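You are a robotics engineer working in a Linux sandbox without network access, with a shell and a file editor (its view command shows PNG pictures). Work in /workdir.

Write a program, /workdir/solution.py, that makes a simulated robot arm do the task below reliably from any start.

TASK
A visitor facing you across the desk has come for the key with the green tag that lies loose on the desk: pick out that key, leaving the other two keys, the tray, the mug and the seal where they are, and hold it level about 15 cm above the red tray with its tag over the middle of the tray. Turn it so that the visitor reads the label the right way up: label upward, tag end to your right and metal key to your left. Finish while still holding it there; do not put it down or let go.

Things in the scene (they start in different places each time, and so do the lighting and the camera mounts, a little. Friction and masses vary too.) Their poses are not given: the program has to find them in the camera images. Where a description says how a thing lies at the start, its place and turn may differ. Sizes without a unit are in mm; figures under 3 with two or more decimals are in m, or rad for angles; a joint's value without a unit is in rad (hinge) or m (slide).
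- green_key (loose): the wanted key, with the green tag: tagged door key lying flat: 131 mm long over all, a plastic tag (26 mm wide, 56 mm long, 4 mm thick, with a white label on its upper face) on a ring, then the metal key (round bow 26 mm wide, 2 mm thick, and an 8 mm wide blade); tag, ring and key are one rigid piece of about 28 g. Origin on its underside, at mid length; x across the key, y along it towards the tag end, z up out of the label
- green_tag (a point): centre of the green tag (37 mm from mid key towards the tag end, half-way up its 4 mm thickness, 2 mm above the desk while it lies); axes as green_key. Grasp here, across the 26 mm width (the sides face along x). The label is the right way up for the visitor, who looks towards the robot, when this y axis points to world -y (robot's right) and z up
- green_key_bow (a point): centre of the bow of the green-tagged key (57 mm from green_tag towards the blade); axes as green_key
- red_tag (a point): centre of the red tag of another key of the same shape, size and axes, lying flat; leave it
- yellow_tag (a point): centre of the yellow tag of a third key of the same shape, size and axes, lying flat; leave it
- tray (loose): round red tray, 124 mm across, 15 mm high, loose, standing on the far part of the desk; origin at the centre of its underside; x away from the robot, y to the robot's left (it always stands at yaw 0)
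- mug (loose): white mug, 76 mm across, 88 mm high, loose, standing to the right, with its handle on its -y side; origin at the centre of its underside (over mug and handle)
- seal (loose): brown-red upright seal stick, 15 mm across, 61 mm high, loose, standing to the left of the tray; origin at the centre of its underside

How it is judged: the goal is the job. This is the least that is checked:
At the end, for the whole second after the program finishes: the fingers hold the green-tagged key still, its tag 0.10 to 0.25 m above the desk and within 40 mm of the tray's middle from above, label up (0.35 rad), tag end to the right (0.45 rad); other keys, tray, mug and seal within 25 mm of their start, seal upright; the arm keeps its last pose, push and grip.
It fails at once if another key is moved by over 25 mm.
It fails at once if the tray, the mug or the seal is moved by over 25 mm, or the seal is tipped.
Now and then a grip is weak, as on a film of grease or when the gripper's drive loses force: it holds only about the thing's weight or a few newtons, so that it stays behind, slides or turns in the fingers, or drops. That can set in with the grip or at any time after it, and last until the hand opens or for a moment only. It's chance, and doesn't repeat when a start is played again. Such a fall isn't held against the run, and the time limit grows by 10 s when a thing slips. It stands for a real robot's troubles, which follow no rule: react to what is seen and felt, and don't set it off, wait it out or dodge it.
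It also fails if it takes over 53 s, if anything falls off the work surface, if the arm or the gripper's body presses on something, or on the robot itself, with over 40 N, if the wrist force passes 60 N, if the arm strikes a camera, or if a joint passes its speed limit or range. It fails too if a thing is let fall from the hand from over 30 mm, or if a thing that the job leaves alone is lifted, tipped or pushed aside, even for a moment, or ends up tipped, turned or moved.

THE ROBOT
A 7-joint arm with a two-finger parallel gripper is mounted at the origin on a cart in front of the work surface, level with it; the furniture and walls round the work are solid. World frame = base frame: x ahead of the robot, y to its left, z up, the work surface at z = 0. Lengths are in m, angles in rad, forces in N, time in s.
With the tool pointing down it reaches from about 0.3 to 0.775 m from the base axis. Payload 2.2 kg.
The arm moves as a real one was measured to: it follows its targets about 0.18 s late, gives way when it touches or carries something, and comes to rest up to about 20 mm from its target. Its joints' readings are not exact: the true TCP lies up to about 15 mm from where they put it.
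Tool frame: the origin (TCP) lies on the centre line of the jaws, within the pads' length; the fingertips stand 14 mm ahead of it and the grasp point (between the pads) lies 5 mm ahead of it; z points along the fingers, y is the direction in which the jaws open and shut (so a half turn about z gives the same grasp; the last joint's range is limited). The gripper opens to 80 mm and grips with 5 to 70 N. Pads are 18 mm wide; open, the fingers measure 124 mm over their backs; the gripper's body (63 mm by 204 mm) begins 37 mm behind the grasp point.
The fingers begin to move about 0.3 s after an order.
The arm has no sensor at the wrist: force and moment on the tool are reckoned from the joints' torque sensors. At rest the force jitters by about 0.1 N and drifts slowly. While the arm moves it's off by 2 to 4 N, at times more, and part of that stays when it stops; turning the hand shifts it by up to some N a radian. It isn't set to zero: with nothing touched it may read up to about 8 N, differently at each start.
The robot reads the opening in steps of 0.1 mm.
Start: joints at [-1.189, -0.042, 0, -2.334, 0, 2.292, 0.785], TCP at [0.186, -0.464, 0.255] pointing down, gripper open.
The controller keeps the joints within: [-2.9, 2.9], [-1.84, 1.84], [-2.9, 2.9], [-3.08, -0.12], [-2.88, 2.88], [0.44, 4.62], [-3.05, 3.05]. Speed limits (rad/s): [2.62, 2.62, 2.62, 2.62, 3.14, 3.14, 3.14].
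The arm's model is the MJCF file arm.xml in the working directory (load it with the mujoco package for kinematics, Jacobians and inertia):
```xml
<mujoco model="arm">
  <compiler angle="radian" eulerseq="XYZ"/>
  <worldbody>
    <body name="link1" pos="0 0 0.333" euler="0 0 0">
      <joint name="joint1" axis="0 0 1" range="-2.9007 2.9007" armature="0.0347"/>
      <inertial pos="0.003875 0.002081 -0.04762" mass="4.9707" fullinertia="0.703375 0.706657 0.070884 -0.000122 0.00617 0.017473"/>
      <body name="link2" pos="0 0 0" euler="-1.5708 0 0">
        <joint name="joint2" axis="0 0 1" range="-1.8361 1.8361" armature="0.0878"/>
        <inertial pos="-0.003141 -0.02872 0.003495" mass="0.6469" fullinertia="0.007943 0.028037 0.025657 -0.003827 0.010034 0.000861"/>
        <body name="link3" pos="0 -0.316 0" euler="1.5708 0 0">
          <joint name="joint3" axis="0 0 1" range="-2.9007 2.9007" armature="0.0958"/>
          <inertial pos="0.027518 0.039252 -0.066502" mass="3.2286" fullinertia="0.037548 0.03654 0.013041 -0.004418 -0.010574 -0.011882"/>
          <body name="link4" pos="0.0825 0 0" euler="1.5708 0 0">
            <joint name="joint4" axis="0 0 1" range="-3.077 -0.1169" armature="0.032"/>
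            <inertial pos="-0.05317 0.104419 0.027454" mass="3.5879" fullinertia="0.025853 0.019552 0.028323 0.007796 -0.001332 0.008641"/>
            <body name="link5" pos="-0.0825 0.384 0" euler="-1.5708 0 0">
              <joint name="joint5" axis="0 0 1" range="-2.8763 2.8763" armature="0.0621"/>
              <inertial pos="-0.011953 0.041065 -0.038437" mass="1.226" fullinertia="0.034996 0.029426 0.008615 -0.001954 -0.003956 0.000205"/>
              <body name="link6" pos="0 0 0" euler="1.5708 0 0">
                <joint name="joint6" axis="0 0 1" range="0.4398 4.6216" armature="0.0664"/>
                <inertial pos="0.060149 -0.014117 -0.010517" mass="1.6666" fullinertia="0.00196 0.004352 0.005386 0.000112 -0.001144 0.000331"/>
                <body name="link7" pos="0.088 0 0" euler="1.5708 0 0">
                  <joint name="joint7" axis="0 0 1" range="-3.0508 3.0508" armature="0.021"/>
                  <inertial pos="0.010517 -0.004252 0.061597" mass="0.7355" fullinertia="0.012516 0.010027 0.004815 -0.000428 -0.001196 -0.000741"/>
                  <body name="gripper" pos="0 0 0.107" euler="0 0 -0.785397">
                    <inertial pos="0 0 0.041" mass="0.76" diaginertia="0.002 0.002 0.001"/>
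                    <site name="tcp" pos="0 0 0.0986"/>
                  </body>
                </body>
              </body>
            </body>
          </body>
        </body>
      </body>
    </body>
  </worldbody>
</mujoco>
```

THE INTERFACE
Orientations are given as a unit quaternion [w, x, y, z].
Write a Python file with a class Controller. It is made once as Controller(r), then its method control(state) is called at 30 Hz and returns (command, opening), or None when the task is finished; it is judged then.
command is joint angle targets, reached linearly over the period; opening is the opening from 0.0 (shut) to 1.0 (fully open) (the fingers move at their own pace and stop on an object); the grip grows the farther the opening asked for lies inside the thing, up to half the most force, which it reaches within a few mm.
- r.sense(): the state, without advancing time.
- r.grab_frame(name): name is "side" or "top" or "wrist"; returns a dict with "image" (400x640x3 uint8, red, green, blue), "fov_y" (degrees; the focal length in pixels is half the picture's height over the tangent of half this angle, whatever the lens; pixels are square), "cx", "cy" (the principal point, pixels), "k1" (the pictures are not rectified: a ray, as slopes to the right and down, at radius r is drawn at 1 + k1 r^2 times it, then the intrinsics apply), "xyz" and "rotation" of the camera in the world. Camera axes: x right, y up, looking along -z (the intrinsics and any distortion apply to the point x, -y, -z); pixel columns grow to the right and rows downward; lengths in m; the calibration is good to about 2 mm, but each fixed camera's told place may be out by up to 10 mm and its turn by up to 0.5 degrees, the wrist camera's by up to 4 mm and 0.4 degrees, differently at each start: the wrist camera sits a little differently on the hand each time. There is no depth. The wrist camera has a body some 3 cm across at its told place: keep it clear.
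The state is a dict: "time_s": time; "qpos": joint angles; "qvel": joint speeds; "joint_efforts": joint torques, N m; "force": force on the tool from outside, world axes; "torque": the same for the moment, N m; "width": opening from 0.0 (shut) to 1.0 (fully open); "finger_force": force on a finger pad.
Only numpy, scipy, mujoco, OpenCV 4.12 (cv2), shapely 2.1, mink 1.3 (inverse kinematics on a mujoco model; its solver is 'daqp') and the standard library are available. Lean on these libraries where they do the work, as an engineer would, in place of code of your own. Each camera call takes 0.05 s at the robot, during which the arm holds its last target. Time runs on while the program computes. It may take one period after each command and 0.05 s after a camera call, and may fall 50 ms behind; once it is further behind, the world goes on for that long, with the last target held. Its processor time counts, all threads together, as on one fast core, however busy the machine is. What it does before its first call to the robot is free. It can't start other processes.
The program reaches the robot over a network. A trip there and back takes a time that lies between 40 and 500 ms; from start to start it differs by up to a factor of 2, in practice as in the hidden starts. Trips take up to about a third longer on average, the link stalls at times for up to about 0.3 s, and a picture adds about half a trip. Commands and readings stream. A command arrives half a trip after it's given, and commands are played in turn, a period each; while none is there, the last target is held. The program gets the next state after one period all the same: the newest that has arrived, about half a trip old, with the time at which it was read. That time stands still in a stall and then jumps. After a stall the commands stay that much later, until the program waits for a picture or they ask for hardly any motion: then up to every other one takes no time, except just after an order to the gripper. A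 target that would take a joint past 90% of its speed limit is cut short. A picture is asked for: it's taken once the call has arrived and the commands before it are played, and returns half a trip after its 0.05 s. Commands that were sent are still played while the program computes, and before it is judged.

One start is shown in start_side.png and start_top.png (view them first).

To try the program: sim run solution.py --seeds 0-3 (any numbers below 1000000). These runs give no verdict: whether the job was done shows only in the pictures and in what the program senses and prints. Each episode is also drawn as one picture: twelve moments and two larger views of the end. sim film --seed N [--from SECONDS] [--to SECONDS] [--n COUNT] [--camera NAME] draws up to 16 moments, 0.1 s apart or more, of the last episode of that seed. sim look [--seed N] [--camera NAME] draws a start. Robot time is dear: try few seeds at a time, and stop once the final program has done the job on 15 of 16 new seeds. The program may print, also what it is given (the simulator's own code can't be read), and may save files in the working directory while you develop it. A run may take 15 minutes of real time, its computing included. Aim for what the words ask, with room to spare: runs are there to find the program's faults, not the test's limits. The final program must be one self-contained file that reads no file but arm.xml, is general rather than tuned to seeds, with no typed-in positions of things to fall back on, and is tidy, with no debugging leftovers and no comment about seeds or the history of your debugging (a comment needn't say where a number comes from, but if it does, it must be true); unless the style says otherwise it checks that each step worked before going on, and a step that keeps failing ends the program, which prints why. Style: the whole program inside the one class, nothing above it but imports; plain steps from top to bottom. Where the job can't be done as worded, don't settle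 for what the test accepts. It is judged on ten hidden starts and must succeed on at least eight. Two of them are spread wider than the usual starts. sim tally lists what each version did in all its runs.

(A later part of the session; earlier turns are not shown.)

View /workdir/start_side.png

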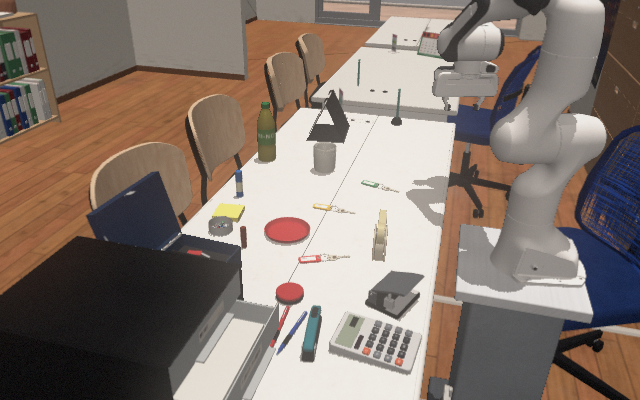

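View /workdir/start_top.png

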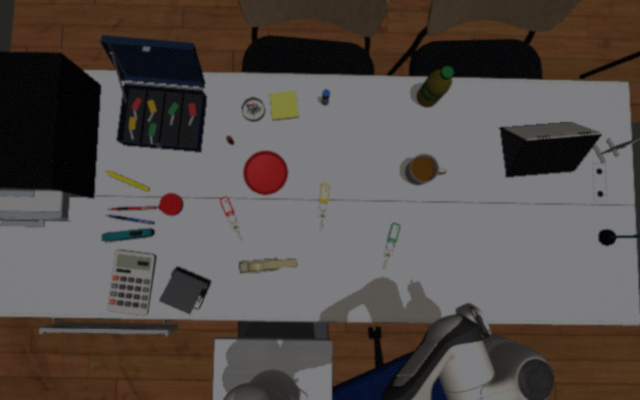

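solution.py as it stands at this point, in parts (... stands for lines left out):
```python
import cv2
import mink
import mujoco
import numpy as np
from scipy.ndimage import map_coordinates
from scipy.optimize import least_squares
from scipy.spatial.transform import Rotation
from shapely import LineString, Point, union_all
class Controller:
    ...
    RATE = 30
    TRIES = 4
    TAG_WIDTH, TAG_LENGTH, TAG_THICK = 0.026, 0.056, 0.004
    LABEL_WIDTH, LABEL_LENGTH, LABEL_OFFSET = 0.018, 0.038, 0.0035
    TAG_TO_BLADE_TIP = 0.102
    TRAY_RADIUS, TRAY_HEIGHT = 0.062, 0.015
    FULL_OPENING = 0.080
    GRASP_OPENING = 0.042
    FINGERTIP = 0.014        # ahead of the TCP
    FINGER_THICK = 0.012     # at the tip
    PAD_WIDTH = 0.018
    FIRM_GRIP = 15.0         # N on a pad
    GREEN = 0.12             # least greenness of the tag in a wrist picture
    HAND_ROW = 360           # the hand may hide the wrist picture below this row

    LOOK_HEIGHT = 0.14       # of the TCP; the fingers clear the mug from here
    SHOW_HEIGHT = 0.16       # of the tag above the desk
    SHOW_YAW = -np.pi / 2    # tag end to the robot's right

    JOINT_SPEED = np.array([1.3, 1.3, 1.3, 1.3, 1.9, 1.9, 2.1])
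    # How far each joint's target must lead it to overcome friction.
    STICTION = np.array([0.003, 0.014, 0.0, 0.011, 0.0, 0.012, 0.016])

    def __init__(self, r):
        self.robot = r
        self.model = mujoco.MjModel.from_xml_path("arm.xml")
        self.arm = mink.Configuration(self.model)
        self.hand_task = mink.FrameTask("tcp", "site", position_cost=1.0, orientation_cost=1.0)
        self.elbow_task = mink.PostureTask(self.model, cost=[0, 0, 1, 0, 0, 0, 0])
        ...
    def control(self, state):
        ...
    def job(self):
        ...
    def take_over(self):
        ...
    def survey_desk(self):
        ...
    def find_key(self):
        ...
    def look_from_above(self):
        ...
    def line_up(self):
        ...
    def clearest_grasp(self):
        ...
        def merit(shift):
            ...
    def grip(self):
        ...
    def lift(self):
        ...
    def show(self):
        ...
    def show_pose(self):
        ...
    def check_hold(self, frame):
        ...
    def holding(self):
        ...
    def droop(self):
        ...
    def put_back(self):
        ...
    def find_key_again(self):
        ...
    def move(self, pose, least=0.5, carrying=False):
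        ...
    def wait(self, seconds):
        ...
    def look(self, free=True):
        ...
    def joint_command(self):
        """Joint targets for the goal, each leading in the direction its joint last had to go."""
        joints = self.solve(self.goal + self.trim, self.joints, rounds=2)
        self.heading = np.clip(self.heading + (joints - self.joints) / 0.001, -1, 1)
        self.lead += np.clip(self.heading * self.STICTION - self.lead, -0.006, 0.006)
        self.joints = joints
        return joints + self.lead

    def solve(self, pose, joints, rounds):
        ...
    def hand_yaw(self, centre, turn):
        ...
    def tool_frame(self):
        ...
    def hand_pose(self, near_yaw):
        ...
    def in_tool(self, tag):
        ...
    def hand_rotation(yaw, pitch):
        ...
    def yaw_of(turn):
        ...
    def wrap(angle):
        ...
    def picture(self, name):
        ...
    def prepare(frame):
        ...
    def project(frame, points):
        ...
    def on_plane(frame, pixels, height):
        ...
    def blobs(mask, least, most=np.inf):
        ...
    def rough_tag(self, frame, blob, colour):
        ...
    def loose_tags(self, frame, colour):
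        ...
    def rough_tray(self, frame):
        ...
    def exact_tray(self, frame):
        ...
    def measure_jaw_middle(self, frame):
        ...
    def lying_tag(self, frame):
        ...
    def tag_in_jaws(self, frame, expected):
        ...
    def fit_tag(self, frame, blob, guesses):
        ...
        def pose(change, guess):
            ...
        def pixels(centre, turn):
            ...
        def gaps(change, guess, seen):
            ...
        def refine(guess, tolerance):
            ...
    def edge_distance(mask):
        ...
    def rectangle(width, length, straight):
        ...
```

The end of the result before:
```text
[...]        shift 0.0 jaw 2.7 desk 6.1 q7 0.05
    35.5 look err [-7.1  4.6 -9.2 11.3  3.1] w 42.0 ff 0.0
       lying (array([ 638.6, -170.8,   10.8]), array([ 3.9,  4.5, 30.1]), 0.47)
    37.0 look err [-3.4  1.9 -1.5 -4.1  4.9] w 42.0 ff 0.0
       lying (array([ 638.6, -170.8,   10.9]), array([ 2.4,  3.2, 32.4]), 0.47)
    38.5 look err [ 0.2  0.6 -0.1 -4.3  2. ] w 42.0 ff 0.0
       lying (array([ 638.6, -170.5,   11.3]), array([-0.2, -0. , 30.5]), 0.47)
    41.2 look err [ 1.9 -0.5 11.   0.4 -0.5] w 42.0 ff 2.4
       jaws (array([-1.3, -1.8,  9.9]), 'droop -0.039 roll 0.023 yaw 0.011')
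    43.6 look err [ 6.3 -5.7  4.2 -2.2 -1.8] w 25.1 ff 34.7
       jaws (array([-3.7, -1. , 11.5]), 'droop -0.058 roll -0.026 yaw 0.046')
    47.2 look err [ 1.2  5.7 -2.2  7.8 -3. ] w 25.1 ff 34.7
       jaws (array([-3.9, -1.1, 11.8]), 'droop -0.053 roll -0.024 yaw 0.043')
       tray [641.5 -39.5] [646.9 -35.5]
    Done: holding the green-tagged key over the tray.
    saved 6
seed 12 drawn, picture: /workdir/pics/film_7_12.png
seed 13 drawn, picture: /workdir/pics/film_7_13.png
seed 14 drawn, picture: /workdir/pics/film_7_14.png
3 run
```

```bash
cd /workdir; cat > an2.py <<'E'
import pickle,numpy as np
np.set_printoptions(precision=0,suppress=True,linewidth=190)
for r in (1,3,5,6):
    L,F=pickle.load(open(f'data/r{r}.pkl','rb')); t=np.array([l['time_s'] for l in L]); print(r); pq=None
    for n,f,st in F[1:]:
        i=np.searchsorted(t,st['time_s'])-1; q=np.array(st['qpos']); c=L[i]['cmd']
        if pq is not None: print('%5.1f'%st['time_s'],'e',((c-q)*1000)[[0,1,3,5,6]],'dq',((q-pq)*1000)[[0,1,3,5,6]],'dc',((c-pc)*1000)[[0,1,3,5,6]],'v',(np.array(st['qvel'])*1000)[[0,1,3,5,6]],'%.0f'%st['finger_force'])
        pq,pc=q,c
L,F=pickle.load(open(f'data/r5.pkl','rb'))
for l in L[::2]:
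    if 6<l['time_s']<9: print('%.2f'%l['time_s'],(l['cmd']*1000)[[0,1,3,5]],(np.array(l['qpos'])*1000)[[0,1,3,5]],l['goal']*1000)
E
python an2.py
```

```text
1
  4.7 e [-0.  4. 16.  2. -8.] dq [  0. 196.  -9. 208.  -1.] dc [  4. 190. -12. 208.  16.] v [ 0.  0. -0. -0.  0.] 0
  6.0 e [ 3.  2.  4. 14. 18.] dq [ 5. 20.  0.  9.  0.] dc [  8.  18. -11.  20.  25.] v [-0.  0. -1. -1. -0.] 0
  7.3 e [ 2.  6. 16. 11. 32.] dq [ 4. -0. -0. 17.  9.] dc [ 3.  4. 11. 14. 23.] v [ 0.  0.  1.  1. -0.] 0
  9.8 e [-1. 29. 27. 18. 31.] dq [ 0. 55. 12. 48.  5.] dc [-3. 79. 23. 56.  4.] v [ 1. -0. -1.  0.  0.] 2
 12.0 e [ -6. -28. -13. -15.  -6.] dq [  8. -93. -15. -79.   0.] dc [   3. -150.  -55. -113.  -37.] v [-0. -0. -0. -1. -0.] 35
 15.4 e [ -4.   9.  33. -33.  27.] dq [ 542.   50.  497. -490. 1401.] dc [ 544.   87.  543. -508. 1434.] v [ 0. -0.  1.  1.  2.] 35
 16.7 e [  0.  11.  35. -34.  29.] dq [  0.  20.  51. -34.   9.] dc [  4.  22.  53. -34.  11.] v [-0. -0.  2.  0.  1.] 35
3
  5.1 e [ -6. -12.  -5.  10.  20.] dq [-28. 131. -19. 141.   1.] dc [-30. 106. -57. 174.  43.] v [ 0. -0.  1.  1. -0.] 0
  6.6 e [ -3. -12. -18.  16.  22.] dq [ 13. -27.  -0.  20.  14.] dc [ 16. -27. -14.  26.  16.] v [-0.  0.  1.  0. -0.] 0
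  8.0 e [ -9. -13.  -4.  11. -16.] dq [ -3.  51. -22.  17.  -0.] dc [-10.  50.  -7.  12. -38.] v [ 0. -0. -1. -1.  1.] 0
  9.5 e [ -2.   0.  15. -25.  21.] dq [  0. -51.  14.   7.   4.] dc [  7. -37.  33. -29.  40.] v [ 1.  1. -2. -2.  0.] 0
 11.0 e [ -7.   2.  15. -15. -25.] dq [  0.  59.   0. -16.  -0.] dc [ -4.  61.   1.  -5. -46.] v [ 0. -2. -0.  1.  1.] 0
 13.6 e [ -3. -14. -12.  -2.  13.] dq [  -0. -236.  -58. -146.    0.] dc [   4. -253.  -86. -133.   38.] v [-0.  1.  0. -0.  1.] 0
 15.5 e [-10.   9.  25.  -1. -24.] dq [ -2. 191.  41. 149.  -5.] dc [ -9. 215.  79. 149. -43.] v [-0.  1.  0.  1.  1.] 0
 18.3 e [-10.  30.  36.  12. -22.] dq [-0. 48. 15. 29.  0.] dc [-0. 69. 26. 43.  2.] v [-0. -1.  0.  1.  1.] 2
 20.7 e [ -7. -23. -14. -13. -21.] dq [ -3. -69.  -5. -59.  -3.] dc [   0. -121.  -55.  -84.   -3.] v [-1. -0.  0.  0.  0.] 34
 24.3 e [ -6.  12.  37. -33.  20.] dq [ 497. -248. -111. -147. 1214.] dc [ 498. -214.  -60. -167. 1256.] v [-1.  0. -1. -1.  1.] 34
 25.8 e [ -6.  12.  38. -33.  21.] dq [-16.  16.  47. -30.   2.] dc [-17.  16.  47. -31.   2.] v [-0.  0.  2. -0. -1.] 34
5
  4.8 e [-11.   4.  17.  -2. -22.] dq [-11. 167.  34. 142. -25.] dc [-17. 163.  20. 163. -23.] v [ 0.  0. -0.  0. -1.] 0
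  6.2 e [-4. -7. -6. 16. -9.] dq [ 7. 21. -8.  2. -1.] dc [ 13.   9. -31.  20.  12.] v [-0. -0. -0. -0.  0.] 0
  7.6 e [-2. -7. -1. -0. 28.] dq [  0. -19.  18.  19.   1.] dc [  3. -19.  24.   3.  38.] v [-0. -0.  1.  1. -0.] 0
  8.9 e [ -6. -10.  -6.  10. -21.] dq [  1.  37. -38.  17.  -3.] dc [ -3.  34. -43.  26. -53.] v [-0.  0. -0.  0. -0.] 1
 10.3 e [ -2.  -9.  14. -29.  24.] dq [  2. -38.  30. -10.  -0.] dc [  5. -36.  49. -48.  45.] v [-0. -0.  1.  0. -0.] 0
 12.8 e [-11.   0.   3. -13. -30.] dq [   1. -169.    0. -185.   -4.] dc [  -8. -160.  -10. -168.  -58.] v [ 0. -0.  1. -0.  0.] 0
 14.5 e [-10.   3.  19.  -2. -29.] dq [ -7. 179. -29. 173.  -7.] dc [ -6. 182. -13. 184.  -6.] v [-0. -0.  0.  1. -0.] 0
 15.9 e [ -1.  -7.   9. -24.  18.] dq [  3. -16.  30.  -7.  16.] dc [ 12. -26.  19. -30.  64.] v [-0.  1.  0. -1. -0.] 0
 17.2 e [ -3. -12.  -4.  10. -21.] dq [  3.  45. -21.  12.  -4.] dc [  1.  41. -34.  46. -42.] v [-0. -0. -1. -0. -0.] 1
 18.6 e [ -2.  -4.  10. -23.  27.] dq [ -0. -43.  27.  -3.   2.] dc [  1. -35.  41. -36.  50.] v [ 0. -1. -1.  0.  1.] 0
 19.9 e [-11.  -2. -10.  16. -25.] dq [ -0.  48. -22.  16.  -4.] dc [ -9.  51. -42.  55. -57.] v [ 0. -0.  0. -0.  0.] 3
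 22.5 e [ -3. -14. -10.  -5.  26.] dq [  -1. -255.  -38. -187.   -0.] dc [   7. -267.  -38. -208.   51.] v [ 0.  0.  1. -0. -1.] 0
 24.2 e [-12.   4.  19.  -3. -11.] dq [ -3. 210.  31. 178.   0.] dc [-12. 228.  60. 180. -37.] v [-0. -1. -0.  0.  1.] 0
 25.6 e [ -5.  10.  31. -28. -14.] dq [ 2.  5.  0. -3. -6.] dc [  9.  10.  12. -28.  -9.] v [ 0. -1. -1.  0. -0.] 0
 27.0 e [ -4.  11.  32. -22.  22.] dq [-0. 16. 20. -2. -0.] dc [ 1. 18. 20.  5. 36.] v [-0.  0.  1. -0.  0.] 0
 29.6 e [-4. 28. 30. 14. 24.] dq [ 0. 54. 24. 31. -0.] dc [-1. 72. 23. 67.  1.] v [ 0. -0.  0.  0. -0.] 2
 31.9 e [ -4. -26. -15. -14.  -3.] dq [  1. -76.  -8. -67.  -0.] dc [   1. -130.  -53.  -95.  -27.] v [-0. -0.  1. -1. -1.] 35
 35.0 e [ -6. -30. -24.  12.  26.] dq [ 299. -306. -136. -173.  749.] dc [ 297. -310. -146. -147.  778.] v [0. 1. 0. 0. 2.] 35
6
  5.2 e [-7.  8. 21. -7. 16.] dq [-19. 225. 162.  69.   7.] dc [-21. 223. 151.  90.  46.] v [ 0. -1. -0. -0. -0.] 0
  6.6 e [-3. -9. -8. 12. 16.] dq [13. 26. -4.  4.  4.] dc [ 17.   9. -33.  23.   4.] v [ 1. -1.  1. -0. -1.] 0
  8.1 e [ -9.  -1.   1.  -4. -20.] dq [ -2. -37.  10.  21.   0.] dc [ -8. -28.  19.   5. -36.] v [ 0. -2. -0.  1.  1.] 0
  9.6 e [-1. -3. -9.  9. 25.] dq [  1.  51. -34.  16.  10.] dc [  9.  48. -44.  29.  55.] v [-1.  0. -0.  1.  0.] 3
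 11.1 e [ -7.  -8.  14. -32. -18.] dq [  1. -35.  17.  -1.   0.] dc [ -5. -40.  40. -42. -43.] v [ 0. -1.  1.  0. -1.] 0
 13.6 e [ -1.  -1.  -0. -14.  28.] dq [   0. -163.   -0. -178.    2.] dc [   6. -156.  -14. -160.   48.] v [ 0.  0.  0.  1. -0.] 0
 15.5 e [-10.   6.  22.  -7.  25.] dq [ -2. 174. -26. 167.   1.] dc [-10. 181.  -3. 174.  -2.] v [-0.  0. -0. -1.  0.] 0
 16.9 e [ -6.  -5.  11. -28. -18.] dq [  3. -19.  32. -12.  -1.] dc [  7. -31.  20. -33. -44.] v [ 0.  1.  0. -0.  0.] 0
 18.4 e [ -5. -12.  -9.   8.  14.] dq [  0.  42. -20.  10.   0.] dc [  1.  36. -39.  46.  32.] v [ 0. -1. -0.  1. -0.] 1
 19.9 e [ -6.  -3.   8. -24. -23.] dq [  0. -50.  14.   2. -20.] dc [ -0. -40.  30. -30. -56.] v [ 0.  0. -1. -1.  0.] 0
 21.4 e [ -3.  -0. -10.  14.  23.] dq [  1.  47. -24.  15.  12.] dc [  3.  50. -42.  53.  57.] v [-0.  1.  0.  0. -0.] 2
 24.0 e [-12. -15. -12.  -8. -27.] dq [   1. -240.  -45. -163.    0.] dc [  -8. -255.  -47. -185.  -50.] v [-0.  0. -1.  0.  0.] 0
 25.9 e [-12.   7.  22.  -6. -31.] dq [ -3. 197.  36. 160.  -0.] dc [ -3. 219.  70. 163.  -3.] v [-0. -0.  0.  0. -0.] 0
 28.8 e [-11.  31.  34.  10. -32.] dq [-0. 50. 14. 32.  0.] dc [ 0. 74. 26. 48. -1.] v [-0. -0.  1.  1.  1.] 2
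 31.2 e [ -8. -25. -17. -16. -12.] dq [ -4. -68.  -3. -61.  -3.] dc [  -1. -123.  -54.  -87.   18.] v [-0. -0.  0.  0. -0.] 0
 33.7 e [ -8. -13. -12.  -8.   6.] dq [  -0. -156.   -9. -137.    0.] dc [  -0. -144.   -4. -128.   17.] v [-0. -0. -2.  0.  0.] 0
 35.5 e [-3.  7. 22. -8. 17.] dq [ 14. 179.  -6. 169.   4.] dc [ 19. 199.  28. 169.  15.] v [0. 1. 2. 0. 0.] 0
 37.0 e [-10.  12.  35. -32. -22.] dq [ -0.   1.  10. -12.   0.] dc [ -7.   6.  23. -37. -39.] v [ 0. -0. -0. -0. -0.] 0
 38.5 e [-12.  12.  35. -26. -31.] dq [-1. 11. 16. -0. -0.] dc [ -3.  12.  16.   6. -10.] v [ 1.  1. -0.  0.  1.] 0
 41.2 e [-11.  30.  34.   9. -32.] dq [-0. 49. 25. 25. -0.] dc [ 0. 66. 24. 60. -1.] v [-0. -1. -0. -0. -0.] 2
 43.6 e [ -8. -26. -17. -17. -13.] dq [ -4. -68.  -4. -61.  -3.] dc [  -0. -123.  -54.  -87.   16.] v [-0.  1. -0.  1.  0.] 35
 47.2 e [ -5. -31. -20. -11.  23.] dq [ 203. -258.  -94. -178. 2189.] dc [ 205. -263.  -98. -172. 2225.] v [-1. -0.  1.  0.  4.] 35
6.25 [ -346.   627. -1989.  2611.] [ -342.   635. -1986.  2595.] [ 564. -203.   39. 2016.  -16.]
6.33 [ -346.   624. -1977.  2611.] [ -342.   635. -1986.  2595.] [ 565. -203.   40. 2015.  -14.]
6.39 [ -345.   620. -1968.  2612.] [ -342.   635. -1986.  2595.] [ 566. -203.   40. 2015.  -11.]
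6.46 [ -345.   615. -1967.  2612.] [ -342.   635. -1986.  2595.] [ 567. -203.   41. 2015.   -8.]
6.53 [ -344.   611. -1965.  2613.] [ -342.   635. -1986.  2595.] [ 568. -203.   42. 2014.   -4.]
6.58 [ -344.   607. -1964.  2613.] [ -342.   635. -1986.  2598.] [ 568. -203.   43. 2014.   -2.]
6.65 [ -344.   605. -1963.  2613.] [ -342.   635. -1985.  2606.] [ 569. -204.   43. 2014.   -0.]
6.72 [ -343.   605. -1963.  2613.] [ -342.   634. -1980.  2612.] [ 569. -204.   43. 2014.    0.]
6.79 [ -343.   605. -1963.  2613.] [ -342.   632. -1976.  2614.] [ 569. -204.   43. 2014.    0.]
6.86 [ -343.   605. -1963.  2613.] [ -342.   629. -1972.  2614.] [ 569. -204.   43. 2014.    0.]
6.92 [ -343.   605. -1963.  2613.] [ -342.   626. -1969.  2614.] [ 569. -204.   43. 2014.    0.]
6.98 [ -343.   605. -1963.  2613.] [ -342.   621. -1968.  2614.] [ 569. -204.   43. 2014.    0.]
7.06 [ -343.   605. -1963.  2613.] [ -342.   618. -1967.  2614.] [ 569. -204.   43. 2014.    0.]
7.12 [ -343.   605. -1963.  2613.] [ -342.   616. -1967.  2614.] [ 569. -204.   43. 2014.    0.]
7.18 [ -343.   605. -1963.  2613.] [ -342.   615. -1967.  2614.] [ 569. -204.   43. 2014.    0.]
7.64 [ -344.   615. -1975.  2615.] [ -342.   615. -1967.  2614.] [ 581. -209.   58. 2015.   23.]
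7.72 [ -344.   629. -1991.  2619.] [ -342.   615. -1967.  2614.] [ 579. -208.   56. 2016.   20.]
7.78 [ -345.   633. -1996.  2625.] [ -342.   615. -1967.  2614.] [ 577. -207.   52. 2016.   15.]
7.86 [ -346.   636. -2002.  2631.] [ -342.   615. -1967.  2614.] [ 574. -206.   49. 2017.   11.]
7.92 [ -346.   640. -2008.  2637.] [ -342.   615. -1967.  2614.] [ 572. -205.   45. 2017.    6.]
7.98 [ -347.   643. -2013.  2642.] [ -342.   616. -1969.  2614.] [ 570. -204.   42. 2017.    2.]
8.06 [ -347.   644. -2015.  2645.] [ -341.   620. -1978.  2614.] [ 569. -204.   40. 2018.    0.]
8.12 [ -347.   645. -2016.  2645.] [ -341.   627. -1986.  2614.] [ 569. -204.   40. 2018.    0.]
8.18 [ -347.   645. -2016.  2645.] [ -341.   634. -1991.  2614.] [ 569. -204.   40. 2018.    0.]
8.26 [ -347.   645. -2016.  2645.] [ -341.   641. -1997.  2618.] [ 569. -204.   40. 2018.    0.]
8.32 [ -347.   645. -2016.  2645.] [ -341.   647. -2001.  2622.] [ 569. -204.   40. 2018.    0.]
8.39 [ -347.   645. -2016.  2645.] [ -341.   651. -2004.  2626.] [ 569. -204.   40. 2018.    0.]
8.46 [ -347.   645. -2016.  2645.] [ -341.   652. -2005.  2630.] [ 569. -204.   40. 2018.    0.]
8.53 [ -347.   645. -2016.  2645.] [ -341.   652. -2005.  2631.] [ 569. -204.   40. 2018.    0.]
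8.59 [ -347.   645. -2016.  2645.] [ -341.   652. -2005.  2631.] [ 569. -204.   40. 2018.    0.]
```

```bash
cd /workdir; cat > an3.py <<'E'
import pickle,numpy as np,mujoco
np.set_printoptions(precision=2,suppress=True,linewidth=190)
m=mujoco.MjModel.from_xml_path('arm.xml'); d=mujoco.MjData(m)
def JJ(q):
    d.qpos[:]=q; mujoco.mj_forward(m,d); J=np.zeros((6,7)); mujoco.mj_jacSite(m,d,J[:3],J[3:],0); return J
def K(q):
    J=JJ(q); return J.T@np.diag([750]*3+[15]*3)@J+np.diag([40,30,50,25,35,25,10])
for r in (1,3,5,6):
    L,F=pickle.load(open(f'data/r{r}.pkl','rb')); t=np.array([l['time_s'] for l in L]); print(r); pq=None
    for n,f,st in F[1:]:
        i=np.searchsorted(t,st['time_s'])-1; q=np.array(st['qpos']); c=L[i]['cmd']; k=K(q)
        if pq is not None: print('%5.1f'%st['time_s'],'tau',k@(c-q),'eff',np.array(st['joint_efforts'])-d.qfrc_bias,'dq',((q-pq)*1000).round().astype(int),'%.0f'%st['finger_force'])
        pq,pc=q,c
E
python an3.py
```

```text
1
  4.7 tau [-0.3  -2.86 -0.46  4.35 -0.29  1.64 -0.22] eff [-3.02 -0.99 -3.56  1.37 -0.12  0.37  0.03] dq [  0 196   0  -9   0 208  -1] 0
  6.0 tau [ 0.08 -1.91 -0.09  2.66 -0.1   1.44  0.34] eff [-3.18 -0.38 -3.91  0.21  0.05  0.42  0.63] dq [ 5 20  0  0  0  9  0] 0
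  7.3 tau [-0.06 -3.05 -0.24  4.82 -0.64  2.1   0.5 ] eff [-2.97 -0.26 -3.54  0.43 -0.47  0.26  0.78] dq [ 4  0  0  0  0 17  9] 0
  9.8 tau [-0.58  0.74 -0.73  3.41 -0.8   1.71  0.45] eff [-3.35  1.73 -3.97  0.42 -0.55  0.38  0.75] dq [ 0 55  0 12  0 48  5] 2
 12.0 tau [-0.28 -3.75  0.06  0.74 -0.79 -0.18 -0.33] eff [-3.63 -2.21 -3.73 -0.55 -0.62 -0.51 -0.01] dq [  8 -93  -6 -15  -5 -79   0] 35
 15.4 tau [-2.42 -2.96 -2.34  4.12 -1.3   0.09  0.5 ] eff [-1.9  -0.64 -1.64  0.25 -0.93 -1.92  0.77] dq [ 542   50    2  497 -134 -490 1401] 35
 16.7 tau [-1.06 -2.8  -1.14  4.11 -1.2   0.14  0.5 ] eff [-1.34 -0.93 -1.31  0.92 -1.1  -1.6   0.73] dq [  0  20   0  51  -4 -34   9] 35
3
  5.1 tau [-1.39 -5.22 -0.9   3.56  0.04  1.54  0.5 ] eff [-0.36 -2.31  0.32  0.03  0.19  0.14  0.53] dq [-28 131  -5 -19   0 141   1] 0
  6.6 tau [-0.48 -1.56 -0.16  0.03 -0.2   0.53  0.44] eff [ 0.79 -2.58  1.11 -0.68 -0.09  0.12  0.59] dq [ 13 -27   0   0   0  20  14] 0
  8.0 tau [-2.24 -6.03 -1.75  4.24 -0.29  1.83 -0.3 ] eff [-0.3  -1.71  0.52 -0.67 -0.05 -0.03 -0.29] dq [ -3  51   0 -22   0  17   0] 0
  9.5 tau [-0.21 -1.74  0.09  1.57 -0.19 -0.4   0.41] eff [ 0.89 -3.02  1.3   0.87 -0.1  -0.98  0.58] dq [  0 -51   0  14   0   7   4] 0
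 11.0 tau [-0.96 -2.21 -0.54  2.35 -0.04  0.29 -0.5 ] eff [-0.03 -0.96  0.6  -0.04  0.09 -0.82 -0.49] dq [  0  59   0   0   0 -16   0] 0
 13.6 tau [-0.33 -2.17 -0.    0.24 -0.01 -0.2   0.3 ] eff [ 0.66 -2.37  1.04 -1.    0.12 -0.87  0.38] dq [   0 -236    0  -58    0 -146    0] 0
 15.5 tau [-2.49 -3.41 -1.99  4.59 -0.51  1.66 -0.52] eff [-0.16 -2.21  0.56  1.47 -0.18 -0.03 -0.42] dq [ -2 191   0  41   0 149  -5] 0
 18.3 tau [-2.49  1.03 -1.99  3.   -0.46  1.74 -0.46] eff [-0.5   1.4   0.26  0.05 -0.2   0.   -0.38] dq [ 0 48  0 15  0 29  0] 2
 20.7 tau [-0.16 -4.6   0.36  1.41 -0.3  -0.19 -0.52] eff [ 1.3  -3.4   1.99 -0.17 -0.13 -0.73 -0.38] dq [ -3 -69  -3  -5   0 -59  -3] 34
 24.3 tau [-2.22 -2.91 -1.89  4.32 -0.28  0.34  0.52] eff [ 1.91 -2.27  2.22  2.56  0.26 -0.65  0.48] dq [ 497 -248    5 -111    0 -147 1214] 34
 25.8 tau [-1.79 -2.95 -1.31  4.27 -0.24  0.31  0.51] eff [ 1.68 -2.68  2.22  3.09  0.27 -0.47  0.5 ] dq [-16  16  -2  47   0 -30   2] 34
5
  4.8 tau [-2.35 -2.87 -2.04  3.85 -0.65  1.32 -0.52] eff [-3.67 -2.15 -2.57  2.05 -0.5   0.63 -1.21] dq [-11 167  -5  34   0 142 -25] 0
  6.2 tau [-0.3  -2.42 -0.08  1.77 -0.36  1.21 -0.26] eff [-2.25 -1.62 -1.4   0.08 -0.31  0.96 -0.89] dq [ 7 21  0 -8  0  2 -1] 0
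  7.6 tau [-0.14 -2.4  -0.02  1.67 -1.    0.57  0.34] eff [-2.41 -2.8  -1.61  1.27 -0.76  0.99 -0.04] dq [  0 -19   0  18  -1  19   1] 0
  8.9 tau [-0.58 -3.2  -0.29  2.16  0.01  1.1  -0.42] eff [-2.43 -1.39 -1.61 -0.35  0.11  0.85 -0.94] dq [  1  37   0 -38  -1  17  -3] 1
 10.3 tau [-0.14 -4.35  0.04  3.49 -0.62  0.18  0.34] eff [-1.86 -2.72 -1.16  1.58 -0.53 -0.19 -0.14] dq [  2 -38   0  30   0 -10   0] 0
 12.8 tau [-2.22  0.29 -1.68 -0.44  0.06 -0.63 -0.52] eff [-3.4  -2.2  -2.29  0.72  0.39 -0.2  -0.94] dq [   1 -169    0    0    0 -185   -4] 0
 14.5 tau [-1.81 -4.18 -1.34  5.16  0.69  1.8  -0.35] eff [-3.48 -1.47 -2.23  1.59  0.87  0.94 -1.01] dq [ -7 179   0 -29   7 173  -7] 0
 15.9 tau [ 0.29 -2.91  0.55  2.1   0.13 -0.14  0.4 ] eff [-2.02 -3.08 -1.27  1.68  0.19 -0.26  0.02] dq [  3 -16   0  30   2  -7  16] 0
 17.2 tau [ 0.17 -4.3   0.48  3.12  0.34  1.45 -0.36] eff [-2.15 -1.5  -1.24  0.    0.4   0.99 -1.02] dq [  3  45   0 -21   0  12  -4] 1
 18.6 tau [-0.22 -2.05 -0.09  1.61 -0.94 -0.26  0.35] eff [-1.92 -2.69 -1.25  1.71 -0.88 -0.31 -0.01] dq [  0 -43   0  27   0  -3   2] 0
 19.9 tau [-2.2   0.51 -1.88 -0.82 -0.29  0.27 -0.5 ] eff [-3.95  0.2  -2.71 -1.14 -0.05  0.71 -1.22] dq [  0  48   0 -22   0  16  -4] 3
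 22.5 tau [-0.78 -1.78 -0.62 -0.07 -0.86 -0.35  0.4 ] eff [-2.65 -2.98 -1.95  0.29 -0.64 -0.01 -0.22] dq [  -1 -255    0  -38    0 -187    0] 0
 24.2 tau [-2.7  -3.29 -2.41  4.37 -1.08  1.48 -0.38] eff [-4.05 -2.53 -2.92  1.89 -0.82  0.77 -0.95] dq [ -3 210   0  31  -4 178   0] 0
 25.6 tau [-0.34 -2.25 -0.15  3.91 -0.85  0.43 -0.49] eff [-2.52 -1.9  -1.67  1.98 -0.75 -0.16 -1.06] dq [ 2  5  0  0  0 -3 -6] 0
 27.0 tau [-0.46 -2.6  -0.21  4.45 -0.51  0.85  0.36] eff [-2.53 -1.54 -1.69  1.83 -0.4  -0.13 -0.07] dq [ 0 16  0 20  0 -2  0] 0
 29.6 tau [-0.69  0.92 -0.41  3.11 -0.54  1.66  0.38] eff [-2.84  1.2  -1.87  0.92 -0.4   1.07 -0.16] dq [ 0 54  0 24  0 31  0] 2
 31.9 tau [-0.98 -4.38 -0.92  1.05 -0.85 -0.24 -0.24] eff [-2.29 -3.07 -1.6   0.08 -0.65  0.04 -0.68] dq [  1 -76   2  -8   0 -67   0] 35
 35.0 tau [-2.14 -4.67 -1.9   1.36 -0.76  0.68  0.51] eff [-1.6  -4.34 -1.13  0.13 -0.72  1.06 -0.03] dq [ 299 -306    0 -136    0 -173  749] 35
6
  5.2 tau [-1.55 -2.41 -1.    3.46  0.32  1.04  0.5 ] eff [-2.38 -1.13 -1.52  1.49  0.24  0.17  0.26] dq [-19 225  -5 162   0  69   7] 0
  6.6 tau [ 0.03 -2.82  0.44  1.68  0.39  1.    0.43] eff [-0.78 -0.49 -0.28 -0.73  0.22  0.34  0.29] dq [13 26  0 -4  0  4  4] 0
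  8.1 tau [-1.81 -0.22 -1.13  0.1   0.71 -0.1  -0.17] eff [-2.27 -2.53 -1.28  1.34  0.68  0.19 -0.52] dq [ -2 -37   0  10   3  21   0] 0
  9.6 tau [ 0.23  0.51  0.44 -0.88 -0.52  0.01  0.39] eff [-0.85  0.88 -0.47 -1.57 -0.68 -0.08  0.26] dq [  1  51   0 -34   0  16  10] 3
 11.1 tau [-1.15 -4.26 -0.74  3.09 -0.1  -0.11 -0.35] eff [-1.3  -2.46 -0.56  1.41 -0.15 -0.72 -0.51] dq [  1 -35   0  17   0  -1   0] 0
 13.6 tau [-0.31  0.88 -0.12 -1.23 -0.57 -0.98  0.5 ] eff [-1.46 -1.58 -0.99  0.28 -0.71 -0.72  0.27] dq [   0 -163    0    0    0 -178    2] 0
 15.5 tau [-2.62 -3.43 -2.14  4.35 -1.09  1.35  0.39] eff [-1.89 -0.97 -1.07  1.32 -1.06  0.19  0.33] dq [ -2 174  -2 -26  -4 167   1] 0
 16.9 tau [-0.27 -2.75  0.14  1.88 -0.44 -0.41 -0.48] eff [-0.35 -2.54  0.25  1.21 -0.59 -0.8  -0.71] dq [  3 -19   0  32  -2 -12  -1] 0
 18.4 tau [-0.58 -3.44 -0.19  1.91 -0.63  0.92  0.17] eff [-1.15 -1.01 -0.49 -0.31 -0.68  0.24  0.19] dq [  0  42   0 -20   0  10   0] 1
 19.9 tau [ 0.27 -1.22  0.85  0.72  0.55 -0.64 -0.36] eff [-1.34 -2.14 -0.5   1.07  0.27 -0.71 -0.8 ] dq [  0 -50   0  14   0   2 -20] 0
 21.4 tau [ 0.32  1.51  0.81 -1.47  0.    0.    0.47] eff [-1.54  0.88 -0.87 -1.49 -0.25  0.07  0.17] dq [  1  47   0 -24   0  15  12] 2
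 24.0 tau [-1.89 -1.64 -1.08 -0.45  0.34 -0.65 -0.42] eff [-2.15 -2.54 -1.11 -0.22  0.36 -0.57 -0.66] dq [   1 -240    0  -45    0 -163    0] 0
 25.9 tau [-1.97 -2.93 -1.24  3.96  0.29  1.25 -0.49] eff [-2.28 -1.89 -1.23  2.11  0.32  0.25 -0.62] dq [ -3 197   0  36   0 160   0] 0
 28.8 tau [-1.77  1.96 -1.06  2.26  0.33  1.33 -0.51] eff [-2.05  1.88 -0.99  0.7   0.33  0.37 -0.64] dq [ 0 50  0 14  0 32  0] 2
 31.2 tau [-0.07 -3.96  0.76  0.53  0.61 -0.58 -0.1 ] eff [-1.52 -1.87 -0.48 -0.96  0.39 -0.63 -0.4 ] dq [ -4 -68  -2  -3   0 -61  -3] 0
 33.7 tau [-0.24 -0.95  0.6  -0.91  0.74 -0.77  0.29] eff [-1.35 -3.13 -0.29  0.31  0.61 -0.55  0.08] dq [   0 -156    0   -9    0 -137    0] 0
 35.5 tau [ 0.5  -2.95  1.02  3.93  0.49  1.16  0.46] eff [-0.57 -1.14  0.03  1.49  0.29  0.22  0.31] dq [ 14 179   3  -6   0 169   4] 0
 37.0 tau [-1.51 -2.12 -0.88  3.6   0.1   0.16 -0.36] eff [-1.86 -1.03 -0.94  1.75  0.09 -0.74 -0.54] dq [  0   1   0  10   0 -12   0] 0
 38.5 tau [-2.06 -2.5  -1.35  4.1   0.24  0.57 -0.51] eff [-2.33 -0.91 -1.3   1.6   0.25 -0.76 -0.76] dq [-1 11  0 16  0  0  0] 0
 41.2 tau [-1.93  1.73 -1.22  2.35  0.28  1.34 -0.52] eff [-2.49  1.99 -1.46  0.3   0.21  0.32 -0.8 ] dq [ 0 49  0 25  0 25  0] 2
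 43.6 tau [-0.21 -4.39  0.59  0.81  0.55 -0.53 -0.14] eff [-1.06 -2.45 -0.09 -0.4   0.37 -0.57 -0.31] dq [ -4 -68  -2  -4   0 -61  -3] 35
 47.2 tau [-1.26 -5.27 -0.83  1.18 -0.35 -0.44  0.51] eff [-0.93 -4.2  -0.36  0.78 -0.19 -0.09  0.5 ] dq [ 203 -258    3  -94    0 -178 2189] 35
```

```bash
cd /workdir; cat > an4.py <<'E'
import pickle,numpy as np,mujoco
np.set_printoptions(precision=2,suppress=True,linewidth=190)
m=mujoco.MjModel.from_xml_path('arm.xml'); d=mujoco.MjData(m)
def JJ(q):
    d.qpos[:]=q; mujoco.mj_forward(m,d); J=np.zeros((6,7)); mujoco.mj_jacSite(m,d,J[:3],J[3:],0); return J
A=[];Y=[];Ds=[]
for r in (1,2,3,4,5,6):
    L,F=pickle.load(open(f'data/r{r}.pkl','rb')); t=np.array([l['time_s'] for l in L]); a=[];y=[]
    for n,f,st in F[1:]:
        i=np.searchsorted(t,st['time_s'])-1; q=np.array(st['qpos']); e=L[i]['cmd']-q; J=JJ(q)
        if d.site_xpos[0,2]>.06: continue
        a.append(np.c_[J[:3].T@J[:3]@e,J[3:].T@J[3:]@e,np.diag(e)]); y.append(np.array(st['joint_efforts'])-d.qfrc_bias)
    a=np.array(a);y=np.array(y); A.append(a-a.mean(0)); Y.append(y-y.mean(0))
A=np.vstack(A);Y=np.vstack(Y)
x=np.linalg.lstsq(A.reshape(-1,9),Y.ravel(),rcond=None)[0]; print(x,(A@x-Y).std(0),Y.std(0))
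E
python an4.py
```

```text
[359.2    1.71  48.79  33.98  40.56  27.42  33.66  28.56  20.04] [0.34 0.56 0.29 0.49 0.15 0.16 0.09] [0.61 1.36 0.48 1.03 0.41 0.45 0.43]
```

```bash
cd /workdir; cat > an5.py <<'E'
import pickle,numpy as np,mujoco
from scipy.optimize import least_squares
np.set_printoptions(precision=2,suppress=True,linewidth=190)
m=mujoco.MjModel.from_xml_path('arm.xml'); d=mujoco.MjData(m)
def JJ(q):
    d.qpos[:]=q; mujoco.mj_forward(m,d); J=np.zeros((6,7)); mujoco.mj_jacSite(m,d,J[:3],J[3:],0); return J
S=[]
for r in (1,2,3,4,5,6):
    L,F=pickle.load(open(f'data/r{r}.pkl','rb')); t=np.array([l['time_s'] for l in L])
    for n,f,st in F[1:]:
        if 0.1<st['finger_force']<10: continue
        i=np.searchsorted(t,st['time_s'])-1; q=np.array(st['qpos']); e=L[i]['cmd']-q; J=JJ(q)
        Q=np.array([l['qpos'] for l in L[max(0,i-14):i+1]]); dq=q-Q[0]; 
        s=np.where(np.abs(dq)>.002,np.sign(dq),0)
        for j in range(7):
            k=np.where(np.abs(Q[:,j]-q[j])>.0008)[0]
            if s[j] and np.sign(q[j]-Q[k[-1],j])!=s[j]: s[j]=0
        S.append((r,J,e,s))
for kx,kr in((400,15),(300,15),(200,15),(400,5)):
  T=np.array([(J.T@np.diag([kx]*3+[kr]*3)@J+np.diag([40,30,50,25,35,25,25-kr]))@e for r,J,e,s in S]); s=np.array([x[3] for x in S]); print(kx,kr)
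  for j in (0,1,3,5,6): print('  ',j,'+ %.2f±%.2f (%d)  - %.2f±%.2f (%d)'%(T[s[:,j]>0,j].mean(),T[s[:,j]>0,j].std(),(s[:,j]>0).sum(),T[s[:,j]<0,j].mean(),T[s[:,j]<0,j].std(),(s[:,j]<0).sum()),np.percentile(T[:,j],[2,98]))
E
python an5.py
```

```text
400 15
   0 + -0.56±0.51 (24)  - -1.20±0.13 (11) [-1.61  0.1 ]
   1 + -1.55±0.55 (35)  - -1.61±1.08 (29) [-3.22  0.15]
   3 + 2.14±0.79 (41)  - 0.43±0.77 (20) [-0.72  3.02]
   5 + 0.80±0.31 (23)  - -0.35±0.21 (32) [-0.72  1.23]
   6 + 0.47±0.04 (18)  - -0.48±0.05 (14) [-0.52  0.51]
300 15
   0 + -0.46±0.41 (24)  - -0.99±0.09 (11) [-1.32  0.04]
   1 + -1.14±0.47 (35)  - -1.30±0.89 (29) [-2.68  0.13]
   3 + 1.74±0.66 (41)  - 0.26±0.62 (20) [-0.61  2.44]
   5 + 0.66±0.27 (23)  - -0.42±0.17 (32) [-0.7   1.04]
   6 + 0.47±0.04 (18)  - -0.48±0.05 (14) [-0.52  0.51]
200 15
   0 + -0.36±0.32 (24)  - -0.79±0.09 (11) [-1.06  0.02]
   1 + -0.73±0.41 (35)  - -0.98±0.71 (29) [-2.12  0.11]
   3 + 1.35±0.53 (41)  - 0.08±0.48 (20) [-0.52  1.88]
   5 + 0.53±0.25 (23)  - -0.49±0.16 (32) [-0.74  0.88]
   6 + 0.47±0.04 (18)  - -0.48±0.05 (14) [-0.52  0.51]
400 5
   0 + -0.57±0.51 (24)  - -1.17±0.25 (11) [-1.59  0.16]
   1 + -1.50±0.50 (35)  - -1.65±1.05 (29) [-3.15  0.05]
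   3 + 2.15±0.75 (41)  - 0.40±0.68 (20) [-0.61  2.89]
   5 + 0.67±0.26 (23)  - -0.28±0.19 (32) [-0.61  1.03]
   6 + 0.53±0.09 (18)  - -0.55±0.06 (14) [-0.68  0.64]
```

```bash
cd /workdir; cat > an6.py <<'E'
import pickle,numpy as np,mujoco
from scipy.optimize import differential_evolution
np.set_printoptions(precision=2,suppress=True,linewidth=190)
m=mujoco.MjModel.from_xml_path('arm.xml'); d=mujoco.MjData(m)
def JJ(q):
    d.qpos[:]=q; mujoco.mj_forward(m,d); J=np.zeros((6,7)); mujoco.mj_jacSite(m,d,J[:3],J[3:],0); return J
S=[]
for r in (1,2,3,4,5,6):
    L,F=pickle.load(open(f'data/r{r}.pkl','rb')); t=np.array([l['time_s'] for l in L])
    for (n0,f0,s0),(n,f,st) in zip(F[1:],F[2:]):
        if 0.1<st['finger_force']<10 or 0.1<s0['finger_force']<10: continue
        i0=np.searchsorted(t,s0['time_s']); i=np.searchsorted(t,st['time_s'])-1; q=np.array(st['qpos'])
        C=np.array([l['cmd'] for l in L[i0:i+1]]); S.append((np.array(s0['qpos']),C[np.linspace(0,len(C)-1,12).astype(int)],q,JJ(q)))
q0,C,q1,J=[np.array(x) for x in zip(*S)]; print(len(S))
Kx=np.einsum('nai,naj->nij',J[:,:3],J[:,:3]);Kr=np.einsum('nai,naj->nij',J[:,3:],J[:,3:])
def sim(x):
    x=x.reshape(len(x),-1).T
    K=x[:,0,None,None,None]*Kx+x[:,1,None,None,None]*Kr+np.diag([40,30,50,25,35,25,10.]); F=x[:,None,2:9]; b=x[:,None,9:16]
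    q=np.broadcast_to(q0,(len(x),)+q0.shape).copy()
    for k in range(12):
        p=q.copy()
        for it in range(12 if k<9 else 30):
            for j in range(7):
                q[...,j]=p[...,j]; t=(K[:,:,j]*(C[:,k]-q)).sum(-1)+b[...,j]
                q[...,j]+=np.sign(t)*np.maximum(np.abs(t)-F[...,j],0)/K[:,:,j,j]
    return q-q1
def cost(x):
    e=sim(x); return np.abs(np.einsum('nai,pni->pna',J[:,:3],e)).mean((1,2))*1000+np.abs(e).mean((1,2))*400
r=differential_evolution(cost,[(100,900),(5,25)]+[(.1,2)]*7+[(-3,3)]*7,vectorized=True,updating='deferred',popsize=5,maxiter=220,polish=False,seed=0)
print(r.x,r.fun); e=sim(r.x)[0]; print(np.einsum('nai,ni->na',J[:,:3],e).std(0)*1000,e.std(0)*1000)
E
time python an6.py
```

```text
47
[484.35  11.94   0.6    0.99   0.76   0.99   0.86   0.5    1.04   0.79   2.54   0.15  -1.79   0.2   -0.31   0.58] 1.6965789641578946
[1.29 1.24 1.9 ] [1.55 2.37 1.05 3.16 0.66 3.57 4.34]

real	0m24.727s
user	0m24.739s
sys	0m0.123s
```

```bash
cd /workdir; python - <<'E'
s=open('solution.py').read()
s=s.replace('''    # How far each joint's target must lead it to overcome friction.
    STICTION = np.array([0.003, 0.014, 0.0, 0.011, 0.0, 0.012, 0.016])
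''','''    # The arm follows its targets as if on springs at the tool and at the joints, against friction.
    TOOL_SPRING = np.array([480.0, 480.0, 480.0, 12.0, 12.0, 12.0])
    JOINT_SPRING = np.array([40.0, 30.0, 50.0, 25.0, 35.0, 25.0, 10.0])
    FRICTION = np.array([0.6, 1.0, 0.0, 1.0, 0.0, 0.5, 0.45])  # N m; joints 3 and 5 hardly move
    FRICTION_SHARE = 0.6     # how much of it the targets make up for
''')
s=s.replace('''        self.lead += np.clip(self.heading * self.STICTION - self.lead, -0.006, 0.006)
''','''        jacobian = self.arm.get_frame_jacobian("tcp", "site")
        stiffness = jacobian.T * self.TOOL_SPRING @ jacobian + np.diag(self.JOINT_SPRING)
        lead = np.linalg.solve(stiffness, self.FRICTION_SHARE * self.FRICTION * self.heading)
        self.lead += np.clip(lead - self.lead, -0.006, 0.006)
''')
open('solution.py','w').write(s)
E
cat > an7.py <<'E'
import numpy as np,mujoco
from solution import Controller
np.set_printoptions(precision=1,suppress=True,linewidth=190)
m=mujoco.MjModel.from_xml_path('arm.xml'); d=mujoco.MjData(m)
def trial(share,seed):
    g=np.random.default_rng(seed); F=np.array([.6,1,.76,1,.86,.5,.48])*g.uniform(.7,1.3,7); b=np.array([.8,2.5,.15,-1.8,.2,-.3,0])
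    c=Controller(None); c.FRICTION_SHARE=share; q=np.array([-1.189,-.042,0,-2.334,0,2.292,.785]); c.state={'qpos':q}; c.take_over()
    def run(gen):
        for _ in gen:
            cmd=c.joint_command(); d.qpos[:]=q; mujoco.mj_kinematics(m,d); mujoco.mj_comPos(m,d); J=np.zeros((6,7)); mujoco.mj_jacSite(m,d,J[:3],J[3:],0)
            K=J.T*np.array([480]*3+[12]*3)@J+np.diag([40,30,50,25,35,25,10.]); p=q.copy()
            if np.abs(cmd-q).max()>.08: q[:]=p=q+(cmd-q)*.7
            for it in range(8):
                for j in range(7):
                    q[j]=p[j]; t=K[j]@(cmd-q)+b[j]; q[j]+=np.sign(t)*max(abs(t)-F[j],0)/K[j,j]
    def go(p):
        run(c.move(p)); run(c.wait(.2)); P=c.hand_pose(c.goal[3]); e=P-c.goal; c.trim-=e; c.goal=P; return e
    x,y=g.uniform(.42,.65),g.uniform(-.3,.2); yaw=np.pi+g.uniform(-1.2,.1); o=g.normal(0,.012,2)
    go([x+o[0],y+o[1],.14,yaw,0]); E=[go([x,y,.018+h,yaw,0])[:3] for h in(.028,.022,.018,.015)]
    p=c.goal.copy(); p[2]-=.018; run(c.move(p)); E.append((c.hand_pose(yaw)-[x,y,p[2],0,0])[:3])
    return np.array(E)*1000
for sh in(0,.4,.7,1.):
    R=np.array([trial(sh,s) for s in range(14)]); h=np.linalg.norm(R[...,:2],axis=2); print(sh,'xy mean',h.mean(0),'max',h.max(0),'z max',np.abs(R[...,2]).max(0))
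E
time python an7.py
```

```text
0 xy mean [2.6 0.5 0.3 0.3 0.6] max [4.7 2.6 2.7 2.1 4.1] z max [2.6 0.3 0.2 0.2 1.1]
0.4 xy mean [1.9 0.3 0.2 0.2 0.4] max [3.6 1.3 1.2 1.2 2. ] z max [2.  0.3 0.2 0.2 0.5]
0.7 xy mean [1.5 0.1 0.1 0.1 0.2] max [2.6 0.2 0.2 0.2 0.4] z max [1.4 0.1 0.1 0.  0.2]
1.0 xy mean [1.4 0.4 0.4 0.4 0.5] max [3.1 1.8 2.1 1.8 1.6] z max [1.1 0.4 0.5 0.5 0.2]

real	0m5.448s
user	0m5.450s
sys	0m0.168s
```

```bash
cd /workdir; cat > off5.py <<'E'
import pickle,numpy as np,cv2
from solution import *
np.set_printoptions(precision=2,suppress=True,linewidth=170)
c=Controller(None); c.jaw_middle=0; D=[]; ims=[]
for r in ['probe']+['r%d'%i for i in range(1,7)]:
    n0=len(D)
    for n,f,st in pickle.load(open(f'data/{r}.pkl','rb'))[1]:
        if n!='wrist' or st['finger_force']>0.1 or f['xyz'][2]>.2 or len(D)-n0>=3: continue
        f=c.prepare(dict(f)); c.state=st; t=c.lying_tag(f)
        if not t: continue
        g=f['green']; blob=c.blobs(g>.12,250)[0]
        if cv2.findNonZero(blob)[:,0,1].max()>362: continue
        o=cv2.fillConvexPoly(np.zeros_like(blob),cv2.convexHull(cv2.findNonZero(blob)),1); h=c.blobs(cv2.morphologyEx(o-blob,cv2.MORPH_OPEN,np.ones((5,5),'u1')),100)[0]
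        D.append((r,f,t[0],c.yaw_of(t[1]),c.edge_distance(o),c.edge_distance(h)))
def gaps(sh,p,d):
    r,f,ce,a,rg,lg=d; a=a+p[3]/20; ce=ce+p[:3]/1000; tu=np.array([[np.sin(a),np.cos(a),0],[-np.cos(a),np.sin(a),0],[0,0,1]])
    L,T,lw,ll,lo,lh=sh/1000
    rim,out=c.rectangle(.026,L,.55); lab=c.rectangle(lw,ll,.85)[0]+[0,lo,lh]
    fc=(out*((f['xyz']-ce)@tu-rim)).sum(1)>0; rim=rim-np.outer(fc,[0,0,T])
    return np.r_[map_coordinates(rg,c.project(f,ce+rim@tu.T).T[::-1],order=1)+p[4],map_coordinates(lg,c.project(f,ce+lab@tu.T).T[::-1],order=1)-p[4],p[4]]
def fit(D):
    s0=np.array([56,4,18,38,3.5,0.])
    r=least_squares(lambda x:np.concatenate([gaps(x[:6],x[6+5*i:11+5*i],d) for i,d in enumerate(D)]+[.5*(x[:6]-s0)]),np.r_[s0,np.zeros(5*len(D))],loss='soft_l1',f_scale=.5,diff_step=None)
    return r.x[:6],np.abs(r.fun).mean(),r.x[10::5]
for r in sorted({d[0] for d in D}): print(r,fit([d for d in D if d[0]==r]))
print(fit(D))
for r in sorted({d[0] for d in D}):
    _,f,ce,a,_,_=[d for d in D if d[0]==r][-1]; tu=np.array([[np.sin(a),np.cos(a),0],[-np.cos(a),np.sin(a),0],[0,0,1]])
    y,x=np.mgrid[.035:-.035:-.000125,-.0175:.0175:.000125]
    uv=c.project(f,ce+np.c_[x.ravel(),y.ravel(),0*x.ravel()]@tu.T).reshape(*x.shape,2).astype('f4'); ims.append(cv2.remap(f['image'][...,::-1].copy(),uv,None,1))
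cv2.imwrite('m.png',np.hstack(ims))
E
python off5.py
```

View /workdir/m.png

```text
probe (array([56.49,  3.69, 17.14, 38.34,  3.94,  0.28]), np.float64(0.26768025208948065), array([-0.15,  0.04,  0.06]))
r1 (array([56.65,  4.42, 17.56, 39.91,  4.14,  0.3 ]), np.float64(0.2532743420860186), array([0.01, 0.17, 0.19]))
r2 (array([56.41,  3.16, 18.22, 39.59,  3.71, -0.2 ]), np.float64(0.3824067625403773), array([0.79, 0.74, 0.64]))
r3 (array([56.64,  4.12, 17.58, 39.89,  4.35,  0.2 ]), np.float64(0.23942636784197185), array([0.24, 0.3 , 0.39]))
r4 (array([56.42,  4.41, 17.95, 40.01,  4.24,  0.08]), np.float64(0.22247607054254154), array([0.43]))
r5 (array([56.45,  5.09, 17.66, 39.81,  3.97,  0.3 ]), np.float64(0.21150075848585675), array([0.31, 0.24, 0.43]))
r6 (array([55.84,  3.37, 17.87, 38.85,  3.85, -0.01]), np.float64(0.23586173989088507), array([0.38, 0.48, 0.26]))
(array([56.49,  3.83, 17.73, 39.46,  4.12,  0.33]), np.float64(0.3228169648197274), array([0.19, 0.45, 0.61, 0.11, 0.22, 0.25, 0.62, 0.49, 0.42, 0.21, 0.31, 0.42, 0.3 , 0.33, 0.33, 0.43, 0.39, 0.46, 0.28]))
```

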